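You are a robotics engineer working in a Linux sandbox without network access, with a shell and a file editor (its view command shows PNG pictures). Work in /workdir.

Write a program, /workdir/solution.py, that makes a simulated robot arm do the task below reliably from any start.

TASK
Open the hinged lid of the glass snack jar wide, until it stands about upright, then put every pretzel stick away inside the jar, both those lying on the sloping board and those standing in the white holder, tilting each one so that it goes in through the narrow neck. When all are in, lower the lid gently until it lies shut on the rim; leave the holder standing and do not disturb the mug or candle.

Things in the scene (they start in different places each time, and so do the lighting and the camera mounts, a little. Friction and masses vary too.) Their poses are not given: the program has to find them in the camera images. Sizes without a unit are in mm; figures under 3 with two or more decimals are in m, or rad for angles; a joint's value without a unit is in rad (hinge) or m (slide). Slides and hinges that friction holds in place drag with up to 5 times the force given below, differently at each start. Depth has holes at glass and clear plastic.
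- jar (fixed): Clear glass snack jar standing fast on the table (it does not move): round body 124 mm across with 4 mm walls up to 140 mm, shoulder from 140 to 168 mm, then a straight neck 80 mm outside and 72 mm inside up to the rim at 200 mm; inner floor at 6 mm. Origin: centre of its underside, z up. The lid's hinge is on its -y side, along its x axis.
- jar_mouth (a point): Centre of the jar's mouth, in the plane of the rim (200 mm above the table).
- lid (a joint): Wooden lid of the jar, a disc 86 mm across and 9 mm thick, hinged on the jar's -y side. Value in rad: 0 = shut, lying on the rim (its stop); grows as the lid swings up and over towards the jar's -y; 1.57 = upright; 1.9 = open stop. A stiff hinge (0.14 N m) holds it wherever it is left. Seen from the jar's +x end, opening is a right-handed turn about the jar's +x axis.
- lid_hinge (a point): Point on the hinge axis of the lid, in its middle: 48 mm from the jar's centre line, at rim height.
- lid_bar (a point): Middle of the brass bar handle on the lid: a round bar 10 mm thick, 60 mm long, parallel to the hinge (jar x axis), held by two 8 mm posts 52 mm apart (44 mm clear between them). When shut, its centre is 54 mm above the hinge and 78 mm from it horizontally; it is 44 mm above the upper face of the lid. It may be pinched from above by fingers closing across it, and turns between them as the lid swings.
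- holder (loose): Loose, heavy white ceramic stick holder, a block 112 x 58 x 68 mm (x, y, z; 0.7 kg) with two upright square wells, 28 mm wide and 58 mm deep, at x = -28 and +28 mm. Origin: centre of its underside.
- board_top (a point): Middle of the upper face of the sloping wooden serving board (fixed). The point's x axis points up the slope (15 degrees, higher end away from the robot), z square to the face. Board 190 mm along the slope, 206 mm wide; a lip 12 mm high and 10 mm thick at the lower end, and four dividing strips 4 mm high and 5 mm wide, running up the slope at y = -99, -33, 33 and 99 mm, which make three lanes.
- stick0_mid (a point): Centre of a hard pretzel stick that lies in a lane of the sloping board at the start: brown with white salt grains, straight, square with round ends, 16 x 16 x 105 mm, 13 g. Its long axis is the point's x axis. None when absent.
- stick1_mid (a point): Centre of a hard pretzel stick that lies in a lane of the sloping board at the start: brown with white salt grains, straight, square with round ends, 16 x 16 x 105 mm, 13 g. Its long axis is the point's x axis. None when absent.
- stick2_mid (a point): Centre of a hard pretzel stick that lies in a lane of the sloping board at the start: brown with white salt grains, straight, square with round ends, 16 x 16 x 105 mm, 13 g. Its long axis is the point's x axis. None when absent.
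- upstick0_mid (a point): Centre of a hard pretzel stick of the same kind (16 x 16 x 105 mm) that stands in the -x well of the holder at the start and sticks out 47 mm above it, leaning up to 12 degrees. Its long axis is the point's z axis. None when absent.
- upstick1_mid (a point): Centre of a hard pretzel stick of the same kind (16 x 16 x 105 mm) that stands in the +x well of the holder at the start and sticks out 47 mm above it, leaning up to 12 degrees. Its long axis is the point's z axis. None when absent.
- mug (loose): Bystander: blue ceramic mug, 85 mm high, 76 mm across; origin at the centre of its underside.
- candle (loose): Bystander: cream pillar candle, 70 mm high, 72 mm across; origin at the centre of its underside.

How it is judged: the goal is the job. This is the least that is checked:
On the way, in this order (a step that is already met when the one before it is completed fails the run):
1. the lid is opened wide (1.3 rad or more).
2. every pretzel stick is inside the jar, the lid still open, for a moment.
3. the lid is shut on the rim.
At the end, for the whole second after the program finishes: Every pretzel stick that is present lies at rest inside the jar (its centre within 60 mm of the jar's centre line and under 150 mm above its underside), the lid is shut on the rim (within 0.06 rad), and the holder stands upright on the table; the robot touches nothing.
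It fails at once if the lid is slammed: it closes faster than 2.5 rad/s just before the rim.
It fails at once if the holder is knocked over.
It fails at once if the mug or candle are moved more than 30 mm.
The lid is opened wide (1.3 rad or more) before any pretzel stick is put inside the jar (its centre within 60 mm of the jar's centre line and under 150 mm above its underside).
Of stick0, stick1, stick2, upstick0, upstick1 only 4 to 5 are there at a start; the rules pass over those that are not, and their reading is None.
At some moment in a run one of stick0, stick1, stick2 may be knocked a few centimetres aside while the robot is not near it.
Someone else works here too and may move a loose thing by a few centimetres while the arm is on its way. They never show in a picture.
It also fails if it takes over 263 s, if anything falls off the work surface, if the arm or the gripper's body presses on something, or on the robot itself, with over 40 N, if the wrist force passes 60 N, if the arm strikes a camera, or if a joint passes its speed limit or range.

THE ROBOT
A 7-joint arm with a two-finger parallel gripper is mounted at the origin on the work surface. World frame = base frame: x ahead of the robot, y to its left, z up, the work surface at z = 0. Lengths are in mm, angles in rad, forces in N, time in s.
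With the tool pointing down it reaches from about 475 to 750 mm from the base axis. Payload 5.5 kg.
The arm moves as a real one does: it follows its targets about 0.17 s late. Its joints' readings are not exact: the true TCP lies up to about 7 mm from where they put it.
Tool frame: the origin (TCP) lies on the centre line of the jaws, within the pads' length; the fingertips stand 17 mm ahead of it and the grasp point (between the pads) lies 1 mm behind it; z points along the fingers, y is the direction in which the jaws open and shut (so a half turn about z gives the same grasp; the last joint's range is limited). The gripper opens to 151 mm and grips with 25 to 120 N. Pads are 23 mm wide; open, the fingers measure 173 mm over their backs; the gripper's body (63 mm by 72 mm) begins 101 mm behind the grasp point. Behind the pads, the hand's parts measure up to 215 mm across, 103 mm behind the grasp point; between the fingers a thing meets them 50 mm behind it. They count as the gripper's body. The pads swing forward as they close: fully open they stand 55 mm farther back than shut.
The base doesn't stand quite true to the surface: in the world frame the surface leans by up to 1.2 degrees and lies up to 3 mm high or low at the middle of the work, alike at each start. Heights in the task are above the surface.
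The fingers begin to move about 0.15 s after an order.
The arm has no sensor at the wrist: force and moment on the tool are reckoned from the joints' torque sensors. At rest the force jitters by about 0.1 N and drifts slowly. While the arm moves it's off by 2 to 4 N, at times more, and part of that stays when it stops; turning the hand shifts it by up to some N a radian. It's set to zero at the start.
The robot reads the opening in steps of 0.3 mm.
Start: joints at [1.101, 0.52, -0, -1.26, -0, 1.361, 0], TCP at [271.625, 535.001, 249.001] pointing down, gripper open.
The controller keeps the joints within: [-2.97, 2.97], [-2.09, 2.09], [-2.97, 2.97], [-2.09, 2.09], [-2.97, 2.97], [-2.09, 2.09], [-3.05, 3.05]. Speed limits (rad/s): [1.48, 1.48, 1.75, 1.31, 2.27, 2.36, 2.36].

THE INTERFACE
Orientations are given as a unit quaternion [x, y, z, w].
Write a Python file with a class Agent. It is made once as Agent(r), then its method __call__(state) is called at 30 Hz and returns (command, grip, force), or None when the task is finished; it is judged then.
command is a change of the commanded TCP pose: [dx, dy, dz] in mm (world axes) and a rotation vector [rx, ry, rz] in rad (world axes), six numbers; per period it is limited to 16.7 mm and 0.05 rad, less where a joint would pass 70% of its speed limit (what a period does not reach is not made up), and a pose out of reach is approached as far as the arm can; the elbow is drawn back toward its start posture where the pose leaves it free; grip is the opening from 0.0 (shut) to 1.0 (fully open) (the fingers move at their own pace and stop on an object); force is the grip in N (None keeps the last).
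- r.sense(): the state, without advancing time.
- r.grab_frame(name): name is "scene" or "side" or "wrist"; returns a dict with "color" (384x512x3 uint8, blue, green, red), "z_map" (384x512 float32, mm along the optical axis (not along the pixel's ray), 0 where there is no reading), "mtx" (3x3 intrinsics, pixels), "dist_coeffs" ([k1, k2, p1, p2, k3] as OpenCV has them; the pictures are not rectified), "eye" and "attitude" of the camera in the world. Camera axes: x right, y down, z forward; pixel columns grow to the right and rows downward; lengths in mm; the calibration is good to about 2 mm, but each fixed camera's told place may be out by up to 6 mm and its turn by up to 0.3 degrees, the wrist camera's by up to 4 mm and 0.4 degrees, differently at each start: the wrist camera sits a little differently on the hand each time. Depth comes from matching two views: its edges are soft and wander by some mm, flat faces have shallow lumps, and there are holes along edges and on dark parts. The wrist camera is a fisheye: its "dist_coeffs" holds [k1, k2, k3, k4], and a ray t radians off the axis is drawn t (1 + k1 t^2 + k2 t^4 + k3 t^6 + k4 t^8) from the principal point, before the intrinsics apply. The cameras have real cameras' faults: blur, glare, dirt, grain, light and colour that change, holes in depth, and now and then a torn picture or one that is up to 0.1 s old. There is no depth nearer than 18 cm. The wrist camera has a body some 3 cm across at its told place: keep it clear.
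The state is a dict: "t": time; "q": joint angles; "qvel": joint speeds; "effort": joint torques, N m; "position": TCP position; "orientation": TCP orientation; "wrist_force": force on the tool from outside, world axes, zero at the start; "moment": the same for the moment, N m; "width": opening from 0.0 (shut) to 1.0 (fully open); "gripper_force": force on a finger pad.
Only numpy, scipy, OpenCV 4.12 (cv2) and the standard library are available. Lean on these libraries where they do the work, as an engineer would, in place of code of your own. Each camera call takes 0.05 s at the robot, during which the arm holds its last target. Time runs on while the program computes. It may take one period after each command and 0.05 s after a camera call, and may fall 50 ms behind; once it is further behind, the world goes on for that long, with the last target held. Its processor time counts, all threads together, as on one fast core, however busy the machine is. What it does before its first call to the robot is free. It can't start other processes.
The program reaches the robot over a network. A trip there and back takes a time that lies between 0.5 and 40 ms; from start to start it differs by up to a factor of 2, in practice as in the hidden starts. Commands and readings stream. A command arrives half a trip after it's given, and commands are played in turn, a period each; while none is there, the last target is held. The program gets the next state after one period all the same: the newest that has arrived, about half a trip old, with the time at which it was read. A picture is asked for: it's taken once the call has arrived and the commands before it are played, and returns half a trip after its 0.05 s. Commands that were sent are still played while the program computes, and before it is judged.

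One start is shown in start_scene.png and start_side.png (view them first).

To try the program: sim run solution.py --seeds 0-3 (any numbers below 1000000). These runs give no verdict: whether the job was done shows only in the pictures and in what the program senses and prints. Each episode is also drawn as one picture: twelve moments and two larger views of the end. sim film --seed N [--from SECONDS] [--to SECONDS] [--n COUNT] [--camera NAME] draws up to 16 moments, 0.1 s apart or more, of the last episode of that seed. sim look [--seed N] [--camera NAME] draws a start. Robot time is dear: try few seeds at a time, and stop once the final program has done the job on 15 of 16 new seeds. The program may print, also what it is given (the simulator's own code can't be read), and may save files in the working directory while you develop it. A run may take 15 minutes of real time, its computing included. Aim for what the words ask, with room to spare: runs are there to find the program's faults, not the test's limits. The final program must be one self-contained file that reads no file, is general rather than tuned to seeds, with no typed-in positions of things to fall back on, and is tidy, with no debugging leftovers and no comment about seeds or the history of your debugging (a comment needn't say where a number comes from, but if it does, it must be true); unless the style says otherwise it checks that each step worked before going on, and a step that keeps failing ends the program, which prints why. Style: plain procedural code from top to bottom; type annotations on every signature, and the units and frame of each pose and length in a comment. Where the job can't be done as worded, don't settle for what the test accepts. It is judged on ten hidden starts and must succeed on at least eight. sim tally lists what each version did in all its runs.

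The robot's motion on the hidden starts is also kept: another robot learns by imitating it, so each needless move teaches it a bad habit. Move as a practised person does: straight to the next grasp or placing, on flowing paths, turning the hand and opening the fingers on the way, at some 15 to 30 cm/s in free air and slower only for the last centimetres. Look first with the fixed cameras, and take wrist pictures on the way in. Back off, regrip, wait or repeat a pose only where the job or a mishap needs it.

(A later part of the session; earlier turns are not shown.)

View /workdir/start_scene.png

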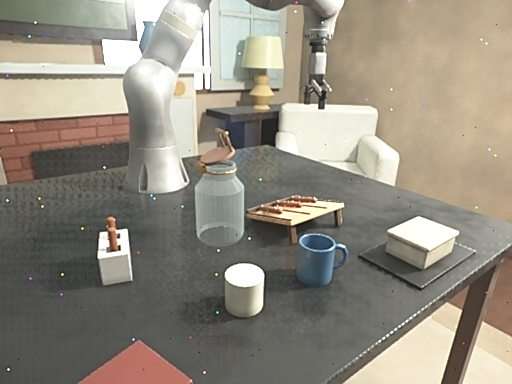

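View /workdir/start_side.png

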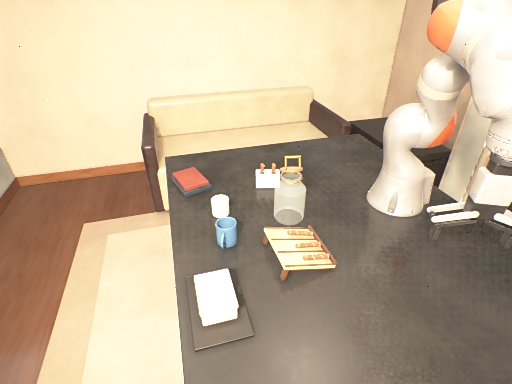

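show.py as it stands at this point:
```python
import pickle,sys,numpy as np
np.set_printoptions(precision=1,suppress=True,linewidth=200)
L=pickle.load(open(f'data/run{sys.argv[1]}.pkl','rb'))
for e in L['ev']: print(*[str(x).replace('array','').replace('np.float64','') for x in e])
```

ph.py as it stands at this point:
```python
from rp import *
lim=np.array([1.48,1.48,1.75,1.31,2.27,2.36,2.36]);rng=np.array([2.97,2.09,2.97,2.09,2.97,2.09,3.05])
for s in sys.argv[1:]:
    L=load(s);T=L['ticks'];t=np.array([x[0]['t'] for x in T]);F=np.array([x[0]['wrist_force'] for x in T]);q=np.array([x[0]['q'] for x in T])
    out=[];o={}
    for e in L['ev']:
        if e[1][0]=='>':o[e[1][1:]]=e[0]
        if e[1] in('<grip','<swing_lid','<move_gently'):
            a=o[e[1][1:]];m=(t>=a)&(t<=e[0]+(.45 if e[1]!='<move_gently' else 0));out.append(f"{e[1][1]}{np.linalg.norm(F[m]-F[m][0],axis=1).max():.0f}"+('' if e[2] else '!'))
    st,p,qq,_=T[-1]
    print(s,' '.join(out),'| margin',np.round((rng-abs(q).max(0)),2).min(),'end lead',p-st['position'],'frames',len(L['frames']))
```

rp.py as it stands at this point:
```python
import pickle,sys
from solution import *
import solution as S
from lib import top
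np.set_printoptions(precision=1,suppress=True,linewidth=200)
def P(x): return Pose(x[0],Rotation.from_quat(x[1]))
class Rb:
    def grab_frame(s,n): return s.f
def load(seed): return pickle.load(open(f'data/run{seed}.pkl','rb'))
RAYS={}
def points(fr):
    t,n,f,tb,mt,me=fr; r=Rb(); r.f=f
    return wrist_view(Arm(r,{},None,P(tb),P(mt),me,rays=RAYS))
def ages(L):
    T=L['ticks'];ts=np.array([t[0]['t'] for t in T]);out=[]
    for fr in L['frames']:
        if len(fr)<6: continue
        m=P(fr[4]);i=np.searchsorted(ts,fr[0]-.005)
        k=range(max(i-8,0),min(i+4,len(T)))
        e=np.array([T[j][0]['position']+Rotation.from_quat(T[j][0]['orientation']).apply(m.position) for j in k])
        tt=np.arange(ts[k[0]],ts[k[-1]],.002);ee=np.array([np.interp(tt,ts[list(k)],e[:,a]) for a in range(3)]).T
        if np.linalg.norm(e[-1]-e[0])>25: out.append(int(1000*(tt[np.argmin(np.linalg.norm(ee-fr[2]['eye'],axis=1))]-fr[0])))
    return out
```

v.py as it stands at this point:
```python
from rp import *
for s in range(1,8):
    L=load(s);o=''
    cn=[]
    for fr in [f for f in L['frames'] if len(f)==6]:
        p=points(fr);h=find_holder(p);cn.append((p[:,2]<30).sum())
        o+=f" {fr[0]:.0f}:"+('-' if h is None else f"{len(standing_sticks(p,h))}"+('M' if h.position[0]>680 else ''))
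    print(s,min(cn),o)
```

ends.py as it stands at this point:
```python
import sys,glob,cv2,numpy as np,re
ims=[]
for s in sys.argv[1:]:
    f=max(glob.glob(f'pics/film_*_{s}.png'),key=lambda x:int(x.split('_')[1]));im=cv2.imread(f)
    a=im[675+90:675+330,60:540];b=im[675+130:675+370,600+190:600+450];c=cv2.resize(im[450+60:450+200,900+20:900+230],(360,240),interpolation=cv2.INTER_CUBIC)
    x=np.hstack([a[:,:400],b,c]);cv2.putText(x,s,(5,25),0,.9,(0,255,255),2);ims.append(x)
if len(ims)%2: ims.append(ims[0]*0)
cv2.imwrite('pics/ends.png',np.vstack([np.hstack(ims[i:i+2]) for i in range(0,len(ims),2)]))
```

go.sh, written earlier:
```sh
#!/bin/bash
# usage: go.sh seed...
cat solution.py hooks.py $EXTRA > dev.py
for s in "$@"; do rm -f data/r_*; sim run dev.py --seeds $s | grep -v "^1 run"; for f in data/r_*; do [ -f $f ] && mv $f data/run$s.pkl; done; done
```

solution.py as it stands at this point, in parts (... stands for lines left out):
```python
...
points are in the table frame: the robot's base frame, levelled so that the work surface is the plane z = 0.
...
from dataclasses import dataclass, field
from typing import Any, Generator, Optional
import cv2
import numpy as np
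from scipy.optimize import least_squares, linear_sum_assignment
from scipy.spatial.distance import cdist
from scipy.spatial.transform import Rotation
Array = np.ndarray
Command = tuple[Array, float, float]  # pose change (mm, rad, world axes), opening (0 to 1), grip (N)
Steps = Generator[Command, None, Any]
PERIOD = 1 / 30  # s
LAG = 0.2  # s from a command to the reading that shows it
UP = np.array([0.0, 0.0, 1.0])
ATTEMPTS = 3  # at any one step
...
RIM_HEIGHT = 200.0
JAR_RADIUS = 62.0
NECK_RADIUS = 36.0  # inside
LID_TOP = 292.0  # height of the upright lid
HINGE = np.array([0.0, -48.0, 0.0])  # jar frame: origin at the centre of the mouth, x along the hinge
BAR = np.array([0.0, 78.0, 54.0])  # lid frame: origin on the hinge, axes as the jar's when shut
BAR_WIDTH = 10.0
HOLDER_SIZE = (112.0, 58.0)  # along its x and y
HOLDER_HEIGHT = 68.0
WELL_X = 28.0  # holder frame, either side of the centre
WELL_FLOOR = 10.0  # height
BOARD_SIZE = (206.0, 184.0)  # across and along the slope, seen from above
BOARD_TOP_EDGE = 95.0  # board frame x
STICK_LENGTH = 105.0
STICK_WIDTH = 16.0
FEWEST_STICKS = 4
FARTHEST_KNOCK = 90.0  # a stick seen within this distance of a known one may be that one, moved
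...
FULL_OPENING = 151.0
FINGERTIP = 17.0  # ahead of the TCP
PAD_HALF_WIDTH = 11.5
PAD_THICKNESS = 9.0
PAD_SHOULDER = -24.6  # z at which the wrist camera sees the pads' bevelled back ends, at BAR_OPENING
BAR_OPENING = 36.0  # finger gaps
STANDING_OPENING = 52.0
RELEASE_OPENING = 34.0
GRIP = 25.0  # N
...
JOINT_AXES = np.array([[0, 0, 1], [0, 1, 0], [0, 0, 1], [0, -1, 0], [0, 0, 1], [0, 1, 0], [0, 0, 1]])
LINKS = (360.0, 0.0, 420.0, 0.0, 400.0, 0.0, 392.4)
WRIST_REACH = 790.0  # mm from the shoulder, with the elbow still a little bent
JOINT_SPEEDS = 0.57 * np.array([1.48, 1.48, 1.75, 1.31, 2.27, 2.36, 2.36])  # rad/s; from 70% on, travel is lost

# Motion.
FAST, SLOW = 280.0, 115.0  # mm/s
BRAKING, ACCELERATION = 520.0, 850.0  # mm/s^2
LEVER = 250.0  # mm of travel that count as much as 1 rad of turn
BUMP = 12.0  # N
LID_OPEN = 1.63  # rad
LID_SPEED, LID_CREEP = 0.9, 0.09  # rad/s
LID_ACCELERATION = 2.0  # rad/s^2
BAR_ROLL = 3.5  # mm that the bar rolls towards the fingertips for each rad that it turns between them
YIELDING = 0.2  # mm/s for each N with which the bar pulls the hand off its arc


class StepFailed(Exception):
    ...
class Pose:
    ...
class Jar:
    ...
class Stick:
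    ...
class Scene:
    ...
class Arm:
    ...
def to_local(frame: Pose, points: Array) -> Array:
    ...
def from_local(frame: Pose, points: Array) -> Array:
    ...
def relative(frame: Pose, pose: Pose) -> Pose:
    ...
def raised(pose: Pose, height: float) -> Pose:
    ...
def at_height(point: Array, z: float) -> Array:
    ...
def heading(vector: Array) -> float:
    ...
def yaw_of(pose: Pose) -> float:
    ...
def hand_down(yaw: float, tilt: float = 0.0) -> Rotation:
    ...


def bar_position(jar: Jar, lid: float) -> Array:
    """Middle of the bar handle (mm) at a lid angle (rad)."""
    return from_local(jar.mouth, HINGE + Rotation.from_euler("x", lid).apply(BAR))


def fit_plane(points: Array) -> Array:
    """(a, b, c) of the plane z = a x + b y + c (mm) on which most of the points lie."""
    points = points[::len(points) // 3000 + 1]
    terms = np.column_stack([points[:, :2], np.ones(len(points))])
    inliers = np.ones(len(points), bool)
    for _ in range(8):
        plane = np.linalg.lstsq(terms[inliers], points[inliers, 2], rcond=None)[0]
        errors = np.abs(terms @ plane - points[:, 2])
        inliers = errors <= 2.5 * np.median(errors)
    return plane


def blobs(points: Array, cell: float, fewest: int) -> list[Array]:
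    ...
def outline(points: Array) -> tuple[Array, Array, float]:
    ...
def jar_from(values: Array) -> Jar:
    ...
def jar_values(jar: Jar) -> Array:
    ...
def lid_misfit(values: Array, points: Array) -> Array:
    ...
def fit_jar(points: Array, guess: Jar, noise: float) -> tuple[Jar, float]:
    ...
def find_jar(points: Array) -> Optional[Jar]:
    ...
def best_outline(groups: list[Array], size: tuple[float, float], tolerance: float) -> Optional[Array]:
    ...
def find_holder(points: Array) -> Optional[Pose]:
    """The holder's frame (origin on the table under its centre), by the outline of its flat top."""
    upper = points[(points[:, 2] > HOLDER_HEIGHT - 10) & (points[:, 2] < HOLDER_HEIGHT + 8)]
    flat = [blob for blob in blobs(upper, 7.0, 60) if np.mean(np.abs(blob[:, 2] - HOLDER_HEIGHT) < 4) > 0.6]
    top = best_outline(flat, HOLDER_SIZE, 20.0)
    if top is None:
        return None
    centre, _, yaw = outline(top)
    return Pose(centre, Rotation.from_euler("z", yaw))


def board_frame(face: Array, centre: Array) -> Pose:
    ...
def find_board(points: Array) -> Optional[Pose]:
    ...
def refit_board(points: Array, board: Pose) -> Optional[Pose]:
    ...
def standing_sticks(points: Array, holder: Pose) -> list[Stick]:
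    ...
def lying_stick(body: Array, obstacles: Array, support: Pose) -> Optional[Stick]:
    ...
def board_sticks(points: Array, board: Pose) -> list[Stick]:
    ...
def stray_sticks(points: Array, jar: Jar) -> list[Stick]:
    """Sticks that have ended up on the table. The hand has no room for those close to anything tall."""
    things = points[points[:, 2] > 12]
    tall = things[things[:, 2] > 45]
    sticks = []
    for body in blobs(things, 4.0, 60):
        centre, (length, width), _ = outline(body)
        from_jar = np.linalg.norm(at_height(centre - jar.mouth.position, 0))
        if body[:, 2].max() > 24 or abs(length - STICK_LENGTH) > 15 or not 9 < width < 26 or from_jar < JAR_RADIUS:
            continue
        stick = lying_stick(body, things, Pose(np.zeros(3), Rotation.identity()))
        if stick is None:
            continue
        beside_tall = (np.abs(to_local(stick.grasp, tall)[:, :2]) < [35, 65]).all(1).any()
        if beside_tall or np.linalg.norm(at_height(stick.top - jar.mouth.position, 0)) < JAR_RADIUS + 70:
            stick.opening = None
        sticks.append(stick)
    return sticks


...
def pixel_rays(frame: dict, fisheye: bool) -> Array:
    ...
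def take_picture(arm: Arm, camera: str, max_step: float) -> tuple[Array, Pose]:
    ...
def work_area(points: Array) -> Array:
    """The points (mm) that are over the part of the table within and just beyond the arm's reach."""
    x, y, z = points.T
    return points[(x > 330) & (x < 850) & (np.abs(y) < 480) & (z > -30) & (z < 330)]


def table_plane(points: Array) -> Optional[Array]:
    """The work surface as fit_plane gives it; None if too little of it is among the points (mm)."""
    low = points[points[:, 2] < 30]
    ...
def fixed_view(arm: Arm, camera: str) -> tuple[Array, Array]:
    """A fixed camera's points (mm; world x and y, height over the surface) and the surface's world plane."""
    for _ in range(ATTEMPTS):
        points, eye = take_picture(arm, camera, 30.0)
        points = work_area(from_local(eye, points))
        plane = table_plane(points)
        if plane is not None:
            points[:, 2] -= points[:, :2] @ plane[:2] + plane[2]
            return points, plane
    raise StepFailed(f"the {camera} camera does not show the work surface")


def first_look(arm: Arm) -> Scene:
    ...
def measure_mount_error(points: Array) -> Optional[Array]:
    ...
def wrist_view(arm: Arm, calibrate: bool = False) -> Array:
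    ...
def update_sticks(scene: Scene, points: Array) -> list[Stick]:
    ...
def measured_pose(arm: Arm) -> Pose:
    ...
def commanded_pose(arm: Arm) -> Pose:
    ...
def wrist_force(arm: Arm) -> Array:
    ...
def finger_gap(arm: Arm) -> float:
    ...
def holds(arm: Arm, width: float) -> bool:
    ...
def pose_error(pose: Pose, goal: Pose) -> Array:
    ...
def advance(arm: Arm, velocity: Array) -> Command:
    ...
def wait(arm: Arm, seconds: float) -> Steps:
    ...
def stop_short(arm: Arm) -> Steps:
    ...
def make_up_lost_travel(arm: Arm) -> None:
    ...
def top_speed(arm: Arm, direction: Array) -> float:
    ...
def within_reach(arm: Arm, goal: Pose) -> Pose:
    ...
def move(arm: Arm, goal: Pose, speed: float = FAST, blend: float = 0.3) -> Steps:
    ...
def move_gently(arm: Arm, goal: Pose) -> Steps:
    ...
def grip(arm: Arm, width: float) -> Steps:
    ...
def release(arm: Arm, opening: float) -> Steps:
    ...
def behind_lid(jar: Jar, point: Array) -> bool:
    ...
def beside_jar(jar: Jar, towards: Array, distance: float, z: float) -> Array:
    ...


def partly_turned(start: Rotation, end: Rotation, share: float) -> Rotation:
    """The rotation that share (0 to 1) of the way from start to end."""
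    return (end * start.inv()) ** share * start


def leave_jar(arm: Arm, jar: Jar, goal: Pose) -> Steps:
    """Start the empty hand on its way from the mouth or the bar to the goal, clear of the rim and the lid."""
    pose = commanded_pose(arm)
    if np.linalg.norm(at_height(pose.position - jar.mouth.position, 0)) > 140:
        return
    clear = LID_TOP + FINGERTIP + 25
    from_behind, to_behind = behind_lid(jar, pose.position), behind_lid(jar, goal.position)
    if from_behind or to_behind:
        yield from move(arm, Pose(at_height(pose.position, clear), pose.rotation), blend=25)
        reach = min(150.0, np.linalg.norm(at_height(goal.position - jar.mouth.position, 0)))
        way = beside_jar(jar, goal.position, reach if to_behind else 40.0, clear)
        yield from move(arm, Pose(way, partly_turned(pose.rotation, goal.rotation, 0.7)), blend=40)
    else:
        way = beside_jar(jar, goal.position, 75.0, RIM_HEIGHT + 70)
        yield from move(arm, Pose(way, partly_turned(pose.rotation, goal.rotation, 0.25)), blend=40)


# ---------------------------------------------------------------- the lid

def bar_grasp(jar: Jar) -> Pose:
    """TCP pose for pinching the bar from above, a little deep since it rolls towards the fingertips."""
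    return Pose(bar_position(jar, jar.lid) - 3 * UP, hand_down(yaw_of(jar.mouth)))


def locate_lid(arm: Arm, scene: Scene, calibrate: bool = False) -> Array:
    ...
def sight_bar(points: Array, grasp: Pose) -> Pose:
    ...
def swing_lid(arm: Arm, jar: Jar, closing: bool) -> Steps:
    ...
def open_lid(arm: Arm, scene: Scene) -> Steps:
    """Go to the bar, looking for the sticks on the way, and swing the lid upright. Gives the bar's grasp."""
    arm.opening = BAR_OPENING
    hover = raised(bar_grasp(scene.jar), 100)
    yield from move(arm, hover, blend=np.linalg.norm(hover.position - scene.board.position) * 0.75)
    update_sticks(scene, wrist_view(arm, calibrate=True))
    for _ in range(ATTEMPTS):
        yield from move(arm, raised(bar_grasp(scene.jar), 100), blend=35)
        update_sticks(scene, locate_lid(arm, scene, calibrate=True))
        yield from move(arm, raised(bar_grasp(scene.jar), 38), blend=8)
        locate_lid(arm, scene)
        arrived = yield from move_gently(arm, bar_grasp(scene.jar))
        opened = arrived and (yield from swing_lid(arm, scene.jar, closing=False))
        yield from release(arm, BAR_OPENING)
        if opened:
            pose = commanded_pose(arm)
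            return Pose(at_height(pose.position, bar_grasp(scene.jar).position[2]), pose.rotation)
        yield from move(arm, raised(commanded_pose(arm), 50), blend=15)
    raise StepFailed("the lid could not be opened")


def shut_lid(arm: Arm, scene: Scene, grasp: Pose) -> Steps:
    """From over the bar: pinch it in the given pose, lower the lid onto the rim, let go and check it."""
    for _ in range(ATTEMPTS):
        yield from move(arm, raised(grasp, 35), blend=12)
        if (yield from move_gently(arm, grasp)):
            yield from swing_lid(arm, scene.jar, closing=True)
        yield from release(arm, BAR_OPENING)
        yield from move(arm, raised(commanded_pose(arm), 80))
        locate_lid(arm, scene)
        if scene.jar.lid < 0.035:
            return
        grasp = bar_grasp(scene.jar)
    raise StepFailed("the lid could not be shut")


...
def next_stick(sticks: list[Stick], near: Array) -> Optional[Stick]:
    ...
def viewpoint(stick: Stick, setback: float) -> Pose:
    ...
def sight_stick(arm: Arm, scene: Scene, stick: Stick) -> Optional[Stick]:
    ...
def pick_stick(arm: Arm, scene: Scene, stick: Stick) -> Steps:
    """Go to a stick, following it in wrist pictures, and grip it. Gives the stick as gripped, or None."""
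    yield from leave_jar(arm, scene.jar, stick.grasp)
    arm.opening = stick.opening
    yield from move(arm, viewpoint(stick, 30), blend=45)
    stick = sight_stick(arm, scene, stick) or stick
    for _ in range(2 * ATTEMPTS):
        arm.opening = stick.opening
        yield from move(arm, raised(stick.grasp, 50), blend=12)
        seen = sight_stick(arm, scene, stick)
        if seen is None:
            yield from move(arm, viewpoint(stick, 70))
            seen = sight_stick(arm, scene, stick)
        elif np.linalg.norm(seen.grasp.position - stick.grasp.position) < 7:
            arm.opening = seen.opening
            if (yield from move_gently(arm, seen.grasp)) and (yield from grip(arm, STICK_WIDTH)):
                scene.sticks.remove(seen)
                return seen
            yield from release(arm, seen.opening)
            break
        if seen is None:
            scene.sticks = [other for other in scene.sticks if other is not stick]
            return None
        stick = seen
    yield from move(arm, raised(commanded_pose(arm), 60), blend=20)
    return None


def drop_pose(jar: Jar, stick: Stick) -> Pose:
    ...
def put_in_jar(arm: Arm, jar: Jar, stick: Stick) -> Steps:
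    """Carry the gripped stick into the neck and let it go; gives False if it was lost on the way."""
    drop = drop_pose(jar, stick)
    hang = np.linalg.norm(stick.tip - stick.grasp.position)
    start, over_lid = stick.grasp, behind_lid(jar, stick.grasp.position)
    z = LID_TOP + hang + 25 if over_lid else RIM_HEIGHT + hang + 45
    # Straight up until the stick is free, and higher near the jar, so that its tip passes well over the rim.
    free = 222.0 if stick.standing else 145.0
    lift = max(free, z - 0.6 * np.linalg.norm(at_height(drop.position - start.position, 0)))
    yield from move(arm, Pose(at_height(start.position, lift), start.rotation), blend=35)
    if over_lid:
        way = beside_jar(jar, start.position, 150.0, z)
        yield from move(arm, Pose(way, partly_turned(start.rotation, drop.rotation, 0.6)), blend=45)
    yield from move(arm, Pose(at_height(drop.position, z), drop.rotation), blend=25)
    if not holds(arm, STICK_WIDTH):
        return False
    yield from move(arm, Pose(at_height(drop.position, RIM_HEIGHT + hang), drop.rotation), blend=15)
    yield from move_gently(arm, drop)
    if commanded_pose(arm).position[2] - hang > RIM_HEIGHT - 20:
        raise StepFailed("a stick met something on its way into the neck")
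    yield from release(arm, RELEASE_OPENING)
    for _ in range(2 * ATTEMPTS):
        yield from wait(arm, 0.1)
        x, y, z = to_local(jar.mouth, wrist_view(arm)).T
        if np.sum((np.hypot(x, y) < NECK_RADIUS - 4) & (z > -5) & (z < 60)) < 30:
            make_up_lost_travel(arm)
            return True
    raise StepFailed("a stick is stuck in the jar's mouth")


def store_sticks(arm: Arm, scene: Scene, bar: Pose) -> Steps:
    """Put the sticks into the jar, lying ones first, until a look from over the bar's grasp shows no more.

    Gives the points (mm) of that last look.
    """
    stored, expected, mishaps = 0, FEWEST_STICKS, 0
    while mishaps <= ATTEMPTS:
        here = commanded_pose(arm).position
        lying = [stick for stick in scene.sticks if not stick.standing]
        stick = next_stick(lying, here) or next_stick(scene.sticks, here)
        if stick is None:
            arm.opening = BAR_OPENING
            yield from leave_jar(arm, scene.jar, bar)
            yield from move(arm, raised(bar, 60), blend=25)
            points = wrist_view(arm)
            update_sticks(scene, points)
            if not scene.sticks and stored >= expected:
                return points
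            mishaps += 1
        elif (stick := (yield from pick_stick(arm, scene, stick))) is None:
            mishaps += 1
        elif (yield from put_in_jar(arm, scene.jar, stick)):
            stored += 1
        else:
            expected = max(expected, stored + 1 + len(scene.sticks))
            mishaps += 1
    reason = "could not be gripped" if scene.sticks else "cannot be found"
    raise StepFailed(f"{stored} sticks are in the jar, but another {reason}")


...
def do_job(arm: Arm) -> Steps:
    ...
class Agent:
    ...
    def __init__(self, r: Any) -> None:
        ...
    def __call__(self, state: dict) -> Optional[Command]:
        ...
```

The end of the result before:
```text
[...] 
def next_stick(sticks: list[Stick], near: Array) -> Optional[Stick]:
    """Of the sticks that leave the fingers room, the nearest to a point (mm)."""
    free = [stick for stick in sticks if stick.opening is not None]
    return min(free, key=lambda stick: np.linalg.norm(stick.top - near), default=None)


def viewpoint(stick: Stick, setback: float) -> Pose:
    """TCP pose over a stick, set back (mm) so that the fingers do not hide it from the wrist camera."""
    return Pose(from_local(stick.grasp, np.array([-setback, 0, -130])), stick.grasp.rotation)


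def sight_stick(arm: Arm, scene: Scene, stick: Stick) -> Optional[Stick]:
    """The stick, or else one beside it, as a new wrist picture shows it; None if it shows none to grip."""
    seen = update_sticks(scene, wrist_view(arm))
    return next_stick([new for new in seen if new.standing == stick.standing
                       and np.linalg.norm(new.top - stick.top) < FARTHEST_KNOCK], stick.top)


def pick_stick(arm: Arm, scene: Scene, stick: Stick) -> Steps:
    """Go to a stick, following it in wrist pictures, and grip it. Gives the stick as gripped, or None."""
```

```bash
cd /workdir; python3 - <<'E'
exec(open('ed.py').read())
rep('''def fit_plane(''','''def from_jar_axis(jar: Jar, point: Array) -> float:
    """How far (mm) a point is from the jar's centre line."""
    return float(np.linalg.norm(at_height(point - jar.mouth.position, 0)))


def fit_plane(''')
rep('''        from_jar = np.linalg.norm(at_height(centre - jar.mouth.position, 0))
        if body[:, 2].max() > 24 or abs(length - STICK_LENGTH) > 15 or not 9 < width < 26 or from_jar < JAR_RADIUS:
            continue
        stick = lying_stick(body, things, Pose(np.zeros(3), Rotation.identity()))
        if stick is None:
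            continue
''','''        if body[:, 2].max() > 24 or abs(length - STICK_LENGTH) > 15 or not 9 < width < 26:
            continue
        stick = lying_stick(body, things, Pose(np.zeros(3), Rotation.identity()))
        if stick is None or from_jar_axis(jar, centre) < JAR_RADIUS:
            continue
''')
rep("np.linalg.norm(at_height(stick.top - jar.mouth.position, 0)) < JAR_RADIUS + 70","from_jar_axis(jar, stick.top) < KEEP_OFF")
rep("BUMP = 12.0  # N\n","KEEP_OFF = 125.0  # mm from the jar's centre line to a TCP that is below the lid's top\nBUMP = 12.0  # N\n")
between("def leave_jar","# ---------------------------------------------------------------- the lid",'''def set_out(arm: Arm, jar: Jar, goal: Pose) -> Steps:
    """Start the empty hand on its way to the goal, until the jar and its open lid are no longer in the way."""
    pose = commanded_pose(arm)
    clear = LID_TOP + FINGERTIP + 25  # TCP height, mm
    if from_jar_axis(jar, pose.position) > KEEP_OFF or pose.position[2] < RIM_HEIGHT:
        if min(from_jar_axis(jar, point) for point in np.linspace(pose.position, goal.position, 20)) < KEEP_OFF:
            yield from move(arm, Pose(at_height(pose.position, clear), pose.rotation), blend=25)
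            yield from move(arm, Pose(at_height(goal.position, clear), goal.rotation), blend=40)
    elif behind_lid(jar, pose.position) or behind_lid(jar, goal.position):
        yield from move(arm, Pose(at_height(pose.position, clear), pose.rotation), blend=25)
        distance = min(150.0, from_jar_axis(jar, goal.position)) if behind_lid(jar, goal.position) else 40.0
        way = beside_jar(jar, goal.position, distance, clear)
        yield from move(arm, Pose(way, partly_turned(pose.rotation, goal.rotation, 0.7)), blend=40)
    else:
        way = beside_jar(jar, goal.position, 75.0, RIM_HEIGHT + 70)
        yield from move(arm, Pose(way, partly_turned(pose.rotation, goal.rotation, 0.25)), blend=40)


''')
s=s.replace("leave_jar(","set_out(")
rep("z - 0.6 * np.linalg.norm(at_height(drop.position - start.position, 0))","z - 0.6 * from_jar_axis(jar, start.position)")
save()
E
sed -i 's/leave_jar/set_out/g' kin.py
cat > mish2.py <<'E'

CNT={'s':0,'ghost':0}
_ss=sight_stick
def sight_stick(arm,scene,stick):
    r=_ss(arm,scene,stick); CNT['s']+=1
    first=CNT.get('last') is None or T()-CNT['last']>4; CNT['last']=T()
    if r and first:   # pretend it was seen 35 mm from where it now is
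        d=np.array([15.,-32 if CNT['s']%2 else 32,0]) if r.standing else np.array([20.,28,5]); r.top=r.top+d; r.grasp=Pose(r.grasp.position+d,r.grasp.rotation)
    return r
_put=put_in_jar
def put_in_jar(arm,jar,stick):
    r=yield from _put(arm,jar,stick); sc=SC[0]
    if not CNT['ghost'] and not [s for s in sc.sticks if not s.standing]:
        CNT['ghost']=1; sc.sticks.append(stick)
    return r
SC=[None];_fl=first_look
def first_look(arm): SC[0]=_fl(arm); return SC[0]
E
EXTRA=mish2.py ./go.sh 0; python3 show.py 0 | grep -E "sticks|lid |False|<put|<grip" | sed 's/[][(),]//g; s/  */ /g' | cut -c1-200; python3 ph.py 0; awk 'length>120' solution.py
```

```text
seed 0: ran (55.59 s, 0.06 s of it while the program computed)
  peaks (forces smoothed over 0.04 s; joint_speed as a share of its limit): {'wrist_N': 19.41, 'joint_speed': 0.51}; upsets: ['stick0 knocked at 46.3 s']
  printed:
    Done: the sticks are in the jar and the lid is shut.
seed 0 drawn, picture: /workdir/pics/film_39_0.png
1.78 sticks 2 579.9 172.2 69.2 13 34 551.4 303.2 68.7 17 34
2.88 lid 541.3 -52.7 199.6 -20.9 0.157
2.88 sticks 4 529.7 -272. 97. 13 52.0 585. -260.2 97. 13 52.0 579.3 171. 69.8 15 34 550.8 301.4 69.5 16 34
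3.52 lid 541.9 -53.3 199.3 -21.6 0.166
4.48 <grip True 8.4
6.48 <swing_lid True 8.1
8.52 sticks 4 532. -279.1 97. 14 52.0 586.4 -265.7 97. 14 52.0 580.4 170.3 69.6 14 34 553.2 300.5 69.7 16 34
9.15 sticks 4 533.5 -278.2 97. 12 52.0 587.8 -266.7 97. 12 52.0 582.7 171. 70.1 13 34 553.8 300.6 69.7 17 34
9.52 sticks 4 534.4 -282.6 97. 14 52.0 588.2 -269.1 97. 14 52.0 582.4 172.4 70. 14 34 554.4 300.5 69.8 17 34
10.58 <grip True 14.5
14.62 <put_in_jar True 33.9
16.81 sticks 1 553.4 301.6 69.6 16 34 534.4 -282.6 97. 14 52.0 588.2 -269.1 97. 14 52.0
17.44 sticks 1 555.2 303. 70. 16 34 534.4 -282.6 97. 14 52.0 588.2 -269.1 97. 14 52.0
17.81 sticks 1 554.9 303.2 69.9 16 34 534.4 -282.6 97. 14 52.0 588.2 -269.1 97. 14 52.0
18.87 <grip True 14.5
22.97 <put_in_jar True 33.9
25.17 sticks 1 593.4 -261.1 97. 53 52.0 534.4 -282.6 97. 14 52.0 554.9 303.2 69.9 16 34
25.77 sticks 0 593.4 -261.1 97. 53 52.0 534.4 -282.6 97. 14 52.0 554.9 303.2 69.9 16 34
26.76 sticks 0 593.4 -261.1 97. 53 52.0 534.4 -282.6 97. 14 52.0 554.9 303.2 69.9 16 34
26.76 <pick_stick False 33.9
29.99 sticks 2 529.6 -275.7 97. 13 52.0 583.7 -263.1 97. 13 52.0
30.96 sticks 2 531.9 -276.1 97. 11 52.0 585.9 -264.8 97. 11 52.0
32.12 <grip True 14.8
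36.92 <put_in_jar True 33.9
39.76 sticks 1 529.1 -275.8 97. 13 52.0
40.39 sticks 1 529.6 -275.7 97. 13 52.0
40.79 sticks 1 531.1 -276.4 97. 13 52.0
41.99 <grip True 14.8
46.79 <put_in_jar True 33.9
48.99 sticks 0 
50.16 <grip True 8.4
53.19 <swing_lid True 8.1
54.16 lid 541.6 -53.6 199.1 -21.8 0.01
54.16 <shut_lid False 36.1
0 m4 g8 s19 m4 g24 m4 m5 g24 m3 m3 g5 m5 m4 g4 m3 m4 g9 s20 | margin 0.33 end lead [-0.1 -0.   6.1] frames 26
```

```bash
cd /workdir; cat > v.py <<'E'
from rp import *
for s in range(0,8):
    L=load(s);o=[]
    for fr in [f for f in L['frames'] if len(f)==6]:
        p=points(fr)
        upper = p[(p[:, 2] > 58) & (p[:, 2] < 76)]
        flat = [b for b in blobs(upper, 7.0, 60) if np.mean(np.abs(b[:, 2] - 68) < 4) > 0.6]
        t=best_outline(flat,HOLDER_SIZE,20.)
        if t is None: continue
        c,sz,y=outline(t); o.append((cv2.contourArea(cv2.convexHull(t[:,:2].astype(np.float32)))/sz.prod(),np.degrees(y),*sz,np.hypot(*(c[:2]-fr[2]['eye'][:2]))))
    o=np.array(o);o[:,1]-=np.median(o[:,1])
    print(s,' '.join(f'[{a:.2f} {b:.0f}° {c:.0f}x{d:.0f} d{e:.0f}]' for a,b,c,d,e in o if a<.89 or abs(b)>4 or e<100))
E
python3 v.py
```

```text
0 [0.82 -1° 104x71 d497] [0.77 1° 110x77 d512] [0.66 40° 93x54 d544] [0.94 -0° 107x57 d63] [0.94 0° 114x58 d82] [0.86 -0° 108x58 d90] [0.96 2° 108x54 d77]
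1 [0.89 -0° 107x62 d285] [0.89 -0° 113x67 d245] [0.77 2° 109x56 d114] [0.93 -1° 115x58 d79] [0.88 -2° 110x68 d365]
2 [0.88 -1° 111x64 d232] [0.96 -0° 105x56 d57] [0.92 -2° 112x58 d75] [0.93 0° 106x56 d93] [0.93 0° 108x58 d84]
3 [0.89 1° 109x57 d176] [0.87 -1° 111x65 d250] [0.83 1° 106x56 d93] [0.95 0° 109x58 d61]
4 [0.88 -2° 108x63 d581] [0.91 -1° 113x57 d62] [0.94 1° 112x58 d63]
5 [0.89 1° 115x60 d286] [0.89 -1° 109x59 d162] [0.86 2° 105x62 d251] [0.95 2° 109x54 d50] [0.94 -3° 113x58 d64]
6 [0.81 -2° 103x58 d384] [0.73 -6° 95x63 d426] [0.82 -2° 94x69 d472] [0.94 -1° 110x57 d56] [0.96 0° 111x58 d62] [0.91 2° 113x56 d97]
7 [0.96 1° 111x59 d89] [0.87 -0° 114x64 d247] [0.88 0° 116x68 d319] [0.96 -1° 109x56 d38] [0.94 0° 114x57 d65] [0.88 3° 113x62 d386]
```

```bash
cd /workdir; python3 - <<'E'
exec(open('ed.py').read())
rep('''    if top is None:
        return None
    centre, _, yaw = outline(top)
''','''    if top is None or cv2.contourArea(cv2.convexHull(top[:, :2].astype(np.float32))) < 0.65 * np.prod(HOLDER_SIZE):
        return None
    centre, _, yaw = outline(top)
''')
rep('''by the outline of its flat top."""''','''if enough of its flat top is in view."""''')
rep('''        yield from move(arm, raised(commanded_pose(arm), 50), blend=15)
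''','''        print("The lid did not swing open.")
        yield from move(arm, raised(commanded_pose(arm), 50), blend=15)
''')
rep('''        grasp = bar_grasp(scene.jar)
    raise''','''        print("The lid is still ajar.")
        grasp = bar_grasp(scene.jar)
    raise''')
rep('''                return points
            mishaps += 1
        elif (stick := (yield from pick_stick(arm, scene, stick))) is None:
''','''                return points
            print("A stick is still outside the jar.")
            mishaps += 1
        elif (stick := (yield from pick_stick(arm, scene, stick))) is None:
            print("A stick was not picked up.")
''')
rep('''            expected = max(''','''            print("A stick was lost on the way to the jar.")
            expected = max(''')
save()
E
awk 'length>120' solution.py; sim run solution.py --seeds 100-103; python3 ends.py 100 101 102 103
```

View /workdir/pics/ends.png

```text
seed 100: ran (50.48 s, 0.05 s of it while the program computed)
  peaks (forces smoothed over 0.04 s; joint_speed as a share of its limit): {'wrist_N': 19.95, 'joint_speed': 0.56}; upsets: ['stick2 knocked at 7.6 s']
  printed:
    Done: the sticks are in the jar and the lid is shut.
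seed 101: ran (56.55 s)
  peaks (forces smoothed over 0.04 s; joint_speed as a share of its limit): {'wrist_N': 21.46, 'joint_speed': 0.56}; upsets: ['stick0 knocked at 34.1 s']
  printed:
    Done: the sticks are in the jar and the lid is shut.
seed 102: ran (48.34 s)
  peaks (forces smoothed over 0.04 s; joint_speed as a share of its limit): {'wrist_N': 20.59, 'joint_speed': 0.56}; upsets: ['stick1 knocked at 14.4 s']
  printed:
    Done: the sticks are in the jar and the lid is shut.
seed 103: ran (57.53 s)
  peaks (forces smoothed over 0.04 s; joint_speed as a share of its limit): {'wrist_N': 15.76, 'joint_speed': 0.56}; upsets: ['stick1 knocked at 25.0 s']
  printed:
    Done: the sticks are in the jar and the lid is shut.
seed 100 drawn, picture: /workdir/pics/film_43_100.png
seed 101 drawn, picture: /workdir/pics/film_43_101.png
seed 102 drawn, picture: /workdir/pics/film_43_102.png
seed 103 drawn, picture: /workdir/pics/film_43_103.png
4 run
```

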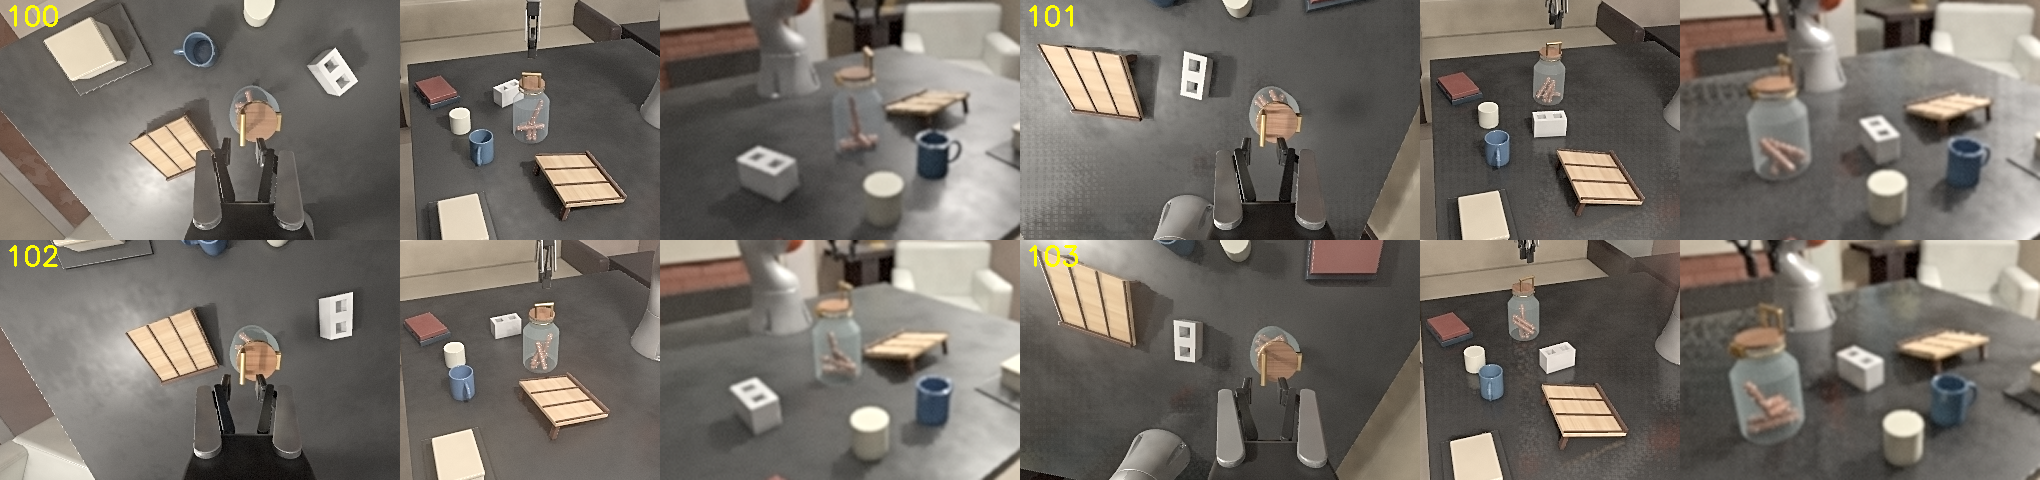

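```bash
cd /workdir; sim run solution.py --seeds 104-109 | grep -v drawn; python3 ends.py 104 105 106 107 108 109
```

View /workdir/pics/ends.png

```text
seed 104: ran (55.03 s)
  peaks (forces smoothed over 0.04 s; joint_speed as a share of its limit): {'wrist_N': 20.92, 'joint_speed': 0.56}; upsets: ['stick0 knocked at 29.0 s']
  printed:
    Done: the sticks are in the jar and the lid is shut.
seed 105: ran (53.88 s)
  peaks (forces smoothed over 0.04 s; joint_speed as a share of its limit): {'wrist_N': 18.86, 'joint_speed': 0.56}; upsets: ['stick1 knocked at 27.9 s']
  printed:
    Done: the sticks are in the jar and the lid is shut.
seed 106: ran (48.69 s, 0.06 s of it while the program computed)
  peaks (forces smoothed over 0.04 s; joint_speed as a share of its limit): {'wrist_N': 19.49, 'joint_speed': 0.56}; upsets: ['stick0 knocked at 42.2 s']
  printed:
    Done: the sticks are in the jar and the lid is shut.
seed 107: ran (47.87 s)
  peaks (forces smoothed over 0.04 s; joint_speed as a share of its limit): {'wrist_N': 16.46, 'joint_speed': 0.56}
  printed:
    Done: the sticks are in the jar and the lid is shut.
seed 108: ran (48.55 s, 0.05 s of it while the program computed)
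  peaks (forces smoothed over 0.04 s; joint_speed as a share of its limit): {'wrist_N': 19.66, 'joint_speed': 0.56}
  printed:
    Done: the sticks are in the jar and the lid is shut.
seed 109: ran (58.93 s, 0.07 s of it while the program computed)
  peaks (forces smoothed over 0.04 s; joint_speed as a share of its limit): {'wrist_N': 17.42, 'joint_speed': 0.53}
  printed:
    Done: the sticks are in the jar and the lid is shut.
6 run
```

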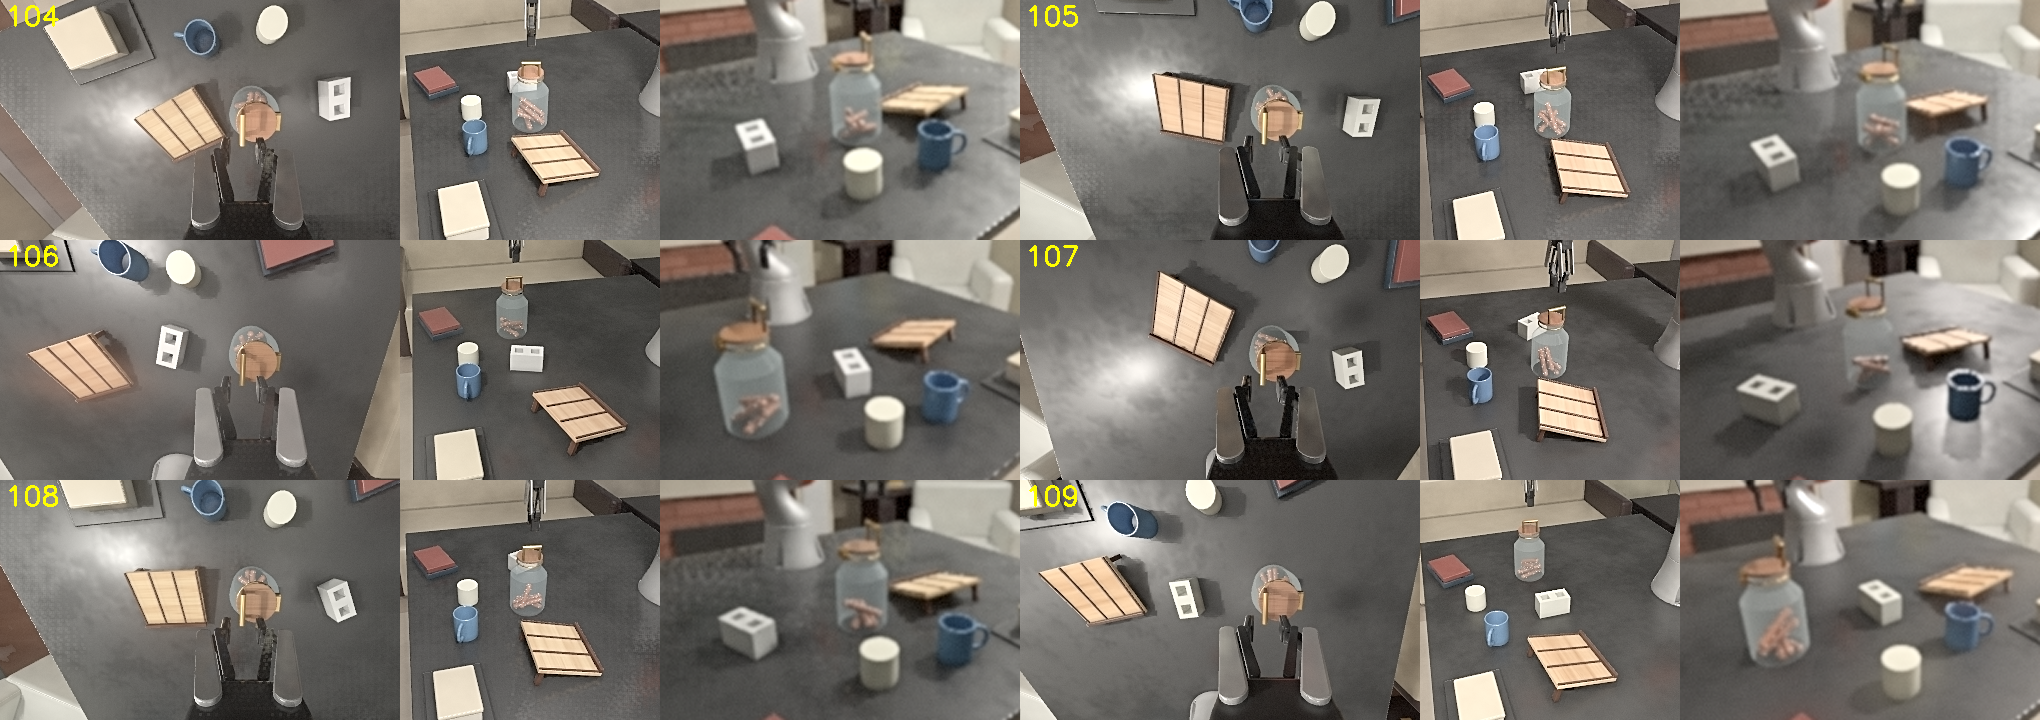

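```bash
cd /workdir; sim run solution.py --seeds 110-115 | grep -v drawn; python3 ends.py 110 111 112 113 114 115
```

View /workdir/pics/ends.png

```text
seed 110: ran (48.9 s)
  peaks (forces smoothed over 0.04 s; joint_speed as a share of its limit): {'wrist_N': 22.86, 'joint_speed': 0.56}; upsets: ['stick1 knocked at 45.7 s']
  printed:
    Done: the sticks are in the jar and the lid is shut.
seed 111: ran (48.36 s)
  peaks (forces smoothed over 0.04 s; joint_speed as a share of its limit): {'wrist_N': 21.75, 'joint_speed': 0.56}; upsets: ['stick0 knocked at 12.0 s']
  printed:
    Done: the sticks are in the jar and the lid is shut.
seed 112: ran (47.63 s)
  peaks (forces smoothed over 0.04 s; joint_speed as a share of its limit): {'wrist_N': 20.02, 'joint_speed': 0.56}
  printed:
    Done: the sticks are in the jar and the lid is shut.
seed 113: ran (53.45 s)
  peaks (forces smoothed over 0.04 s; joint_speed as a share of its limit): {'wrist_N': 20.1, 'joint_speed': 0.56}
  printed:
    Done: the sticks are in the jar and the lid is shut.
seed 114: ran (47.92 s)
  peaks (forces smoothed over 0.04 s; joint_speed as a share of its limit): {'wrist_N': 18.35, 'joint_speed': 0.56}; upsets: ['stick0 knocked at 8.4 s']
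  printed:
    Done: the sticks are in the jar and the lid is shut.
seed 115: ran (47.58 s)
  peaks (forces smoothed over 0.04 s; joint_speed as a share of its limit): {'wrist_N': 22.81, 'joint_speed': 0.53}; upsets: ['stick1 knocked at 32.0 s']
  printed:
    Done: the sticks are in the jar and the lid is shut.
6 run
```

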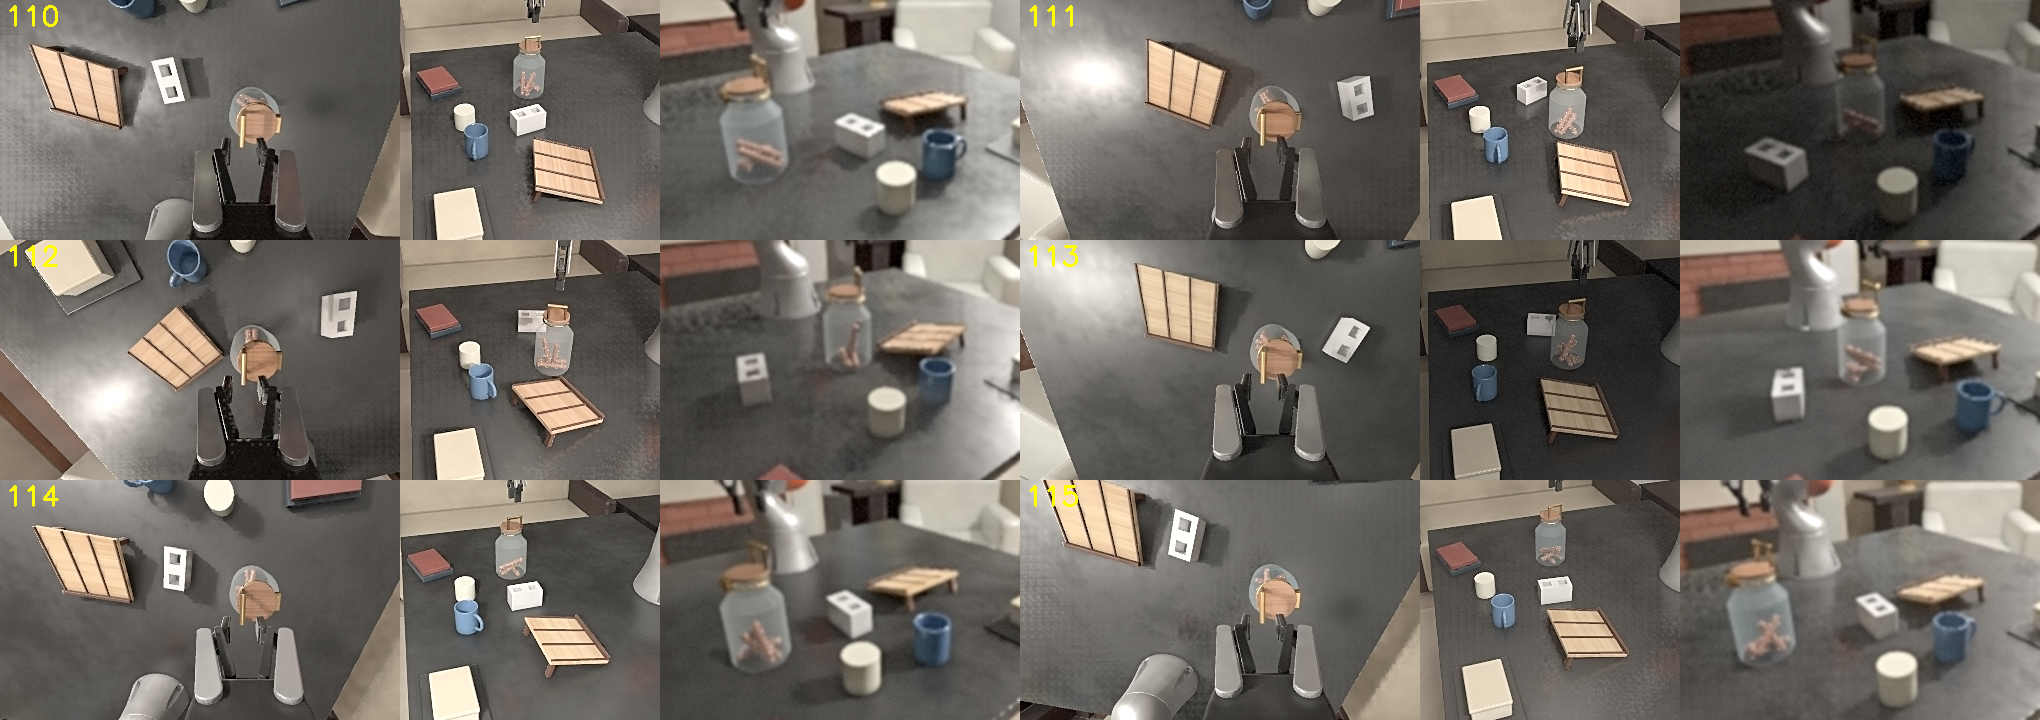

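```bash
cd /workdir; sim tally | tail -12; mkdir -p dev; for f in *.py *.sh data; do [ $f != solution.py ] && mv $f dev/; done; rm -rf __pycache__; python3 - <<'E'
import ast
src=open('solution.py').read();t=ast.parse(src)
print('unannotated:',[f.name for f in ast.walk(t) if isinstance(f,ast.FunctionDef) and (f.returns is None or any(a.annotation is None and a.arg!='self' for a in f.args.args))])
import re
names=[n.name for n in t.body if isinstance(n,ast.FunctionDef)]+re.findall(r'^([A-Z_]{2,})\b',src,re.M)
print('unused:',[n for n in names if len(re.findall(r'\b'+n+r'\b',src))<2], 'lines',src.count('\n'))
E
grep -niE "seed|debug|open\(|pickle" solution.py; ls
```

```text
version 1, grab.py: 2 runs, on seeds 0-1; peak wrist force 0 N, highest fall 0 mm
version 2, grab.py: 12 runs, on seeds 0-11; peak wrist force 0 N, highest fall 0 mm
version 3, survey.py: 2 runs, on seeds 0-1; peak wrist force 3 N, highest fall 0 mm
version 4, dev.py: 2 runs, on seeds 0-1; peak wrist force 37 N, highest fall 0 mm
version 5, grab2.py: 10 runs, on seeds 0-9; peak wrist force 0 N, highest fall 0 mm
version 6, dev.py: 1 runs, on seeds 0; peak wrist force 54 N, highest fall 108 mm
version 7, dev.py: 3 runs, on seeds 1-3; peak wrist force 22 N, highest fall 110 mm
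version 8, dev.py: 5 runs, on seeds 3-7; peak wrist force 22 N, highest fall 110 mm
version 9, dev.py: 1 runs, on seeds 4; peak wrist force 17 N, highest fall 90 mm
version 10, dev.py: 1 runs, on seeds 0; peak wrist force 19 N, highest fall 94 mm
version 11, solution.py as it stands: 16 runs, on seeds 100-115; peak wrist force 23 N, highest fall 112 mm
unannotated: []
unused: [] lines 897
dev
pics
solution.py
start_scene.png
start_side.png
```

```bash
cd /workdir; grep -E "^(def|class) " solution.py | sed 's/(.*//' | sort | uniq -d; sed -n 1,68p solution.py
```

```text
"""Open the snack jar, put every pretzel stick into it and shut the lid again.

Lengths are in mm, angles in rad, forces in N and times in s. Unless a comment says otherwise, poses and
points are in the table frame: the robot's base frame, levelled so that the work surface is the plane z = 0.
Steps that take robot time are generators that yield one command per control period.
"""
from dataclasses import dataclass, field
from typing import Any, Generator, Optional

import cv2
import numpy as np
from scipy.optimize import least_squares, linear_sum_assignment
from scipy.spatial.distance import cdist
from scipy.spatial.transform import Rotation

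Array = np.ndarray
Command = tuple[Array, float, float]  # pose change (mm, rad, world axes), opening (0 to 1), grip (N)
Steps = Generator[Command, None, Any]

PERIOD = 1 / 30  # s
LAG = 0.2  # s from a command to the reading that shows it
UP = np.array([0.0, 0.0, 1.0])
ATTEMPTS = 3  # at any one step

# The things, mm.
RIM_HEIGHT = 200.0
JAR_RADIUS = 62.0
NECK_RADIUS = 36.0  # inside
LID_TOP = 292.0  # height of the upright lid
HINGE = np.array([0.0, -48.0, 0.0])  # jar frame: origin at the centre of the mouth, x along the hinge
BAR = np.array([0.0, 78.0, 54.0])  # lid frame: origin on the hinge, axes as the jar's when shut
BAR_WIDTH = 10.0
HOLDER_SIZE = (112.0, 58.0)  # along its x and y
HOLDER_HEIGHT = 68.0
WELL_X = 28.0  # holder frame, either side of the centre
WELL_FLOOR = 10.0  # height
BOARD_SIZE = (206.0, 184.0)  # across and along the slope, seen from above
BOARD_TOP_EDGE = 95.0  # board frame x
STICK_LENGTH = 105.0
STICK_WIDTH = 16.0
FEWEST_STICKS = 4
FARTHEST_KNOCK = 90.0  # a stick seen within this distance of a known one may be that one, moved

# The hand, mm, tool frame.
FULL_OPENING = 151.0
FINGERTIP = 17.0  # ahead of the TCP
PAD_HALF_WIDTH = 11.5
PAD_THICKNESS = 9.0
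PAD_SHOULDER = -24.6  # z at which the wrist camera sees the pads' bevelled back ends, at BAR_OPENING
BAR_OPENING = 36.0  # finger gaps
STANDING_OPENING = 52.0
RELEASE_OPENING = 34.0
GRIP = 25.0  # N

# The arm, stretched upright: each joint's axis, and the length (mm) from it to the next joint or the TCP.
JOINT_AXES = np.array([[0, 0, 1], [0, 1, 0], [0, 0, 1], [0, -1, 0], [0, 0, 1], [0, 1, 0], [0, 0, 1]])
LINKS = (360.0, 0.0, 420.0, 0.0, 400.0, 0.0, 392.4)
WRIST_REACH = 790.0  # mm from the shoulder, with the elbow still a little bent
JOINT_SPEEDS = 0.57 * np.array([1.48, 1.48, 1.75, 1.31, 2.27, 2.36, 2.36])  # rad/s; from 70% on, travel is lost

# Motion.
FAST, SLOW = 280.0, 115.0  # mm/s
BRAKING, ACCELERATION = 520.0, 850.0  # mm/s^2
LEVER = 250.0  # mm of travel that count as much as 1 rad of turn
KEEP_OFF = 125.0  # mm from the jar's centre line to a TCP that is below the lid's top
BUMP = 12.0  # N
LID_OPEN = 1.63  # rad
LID_SPEED, LID_CREEP = 0.9, 0.09  # rad/s
```

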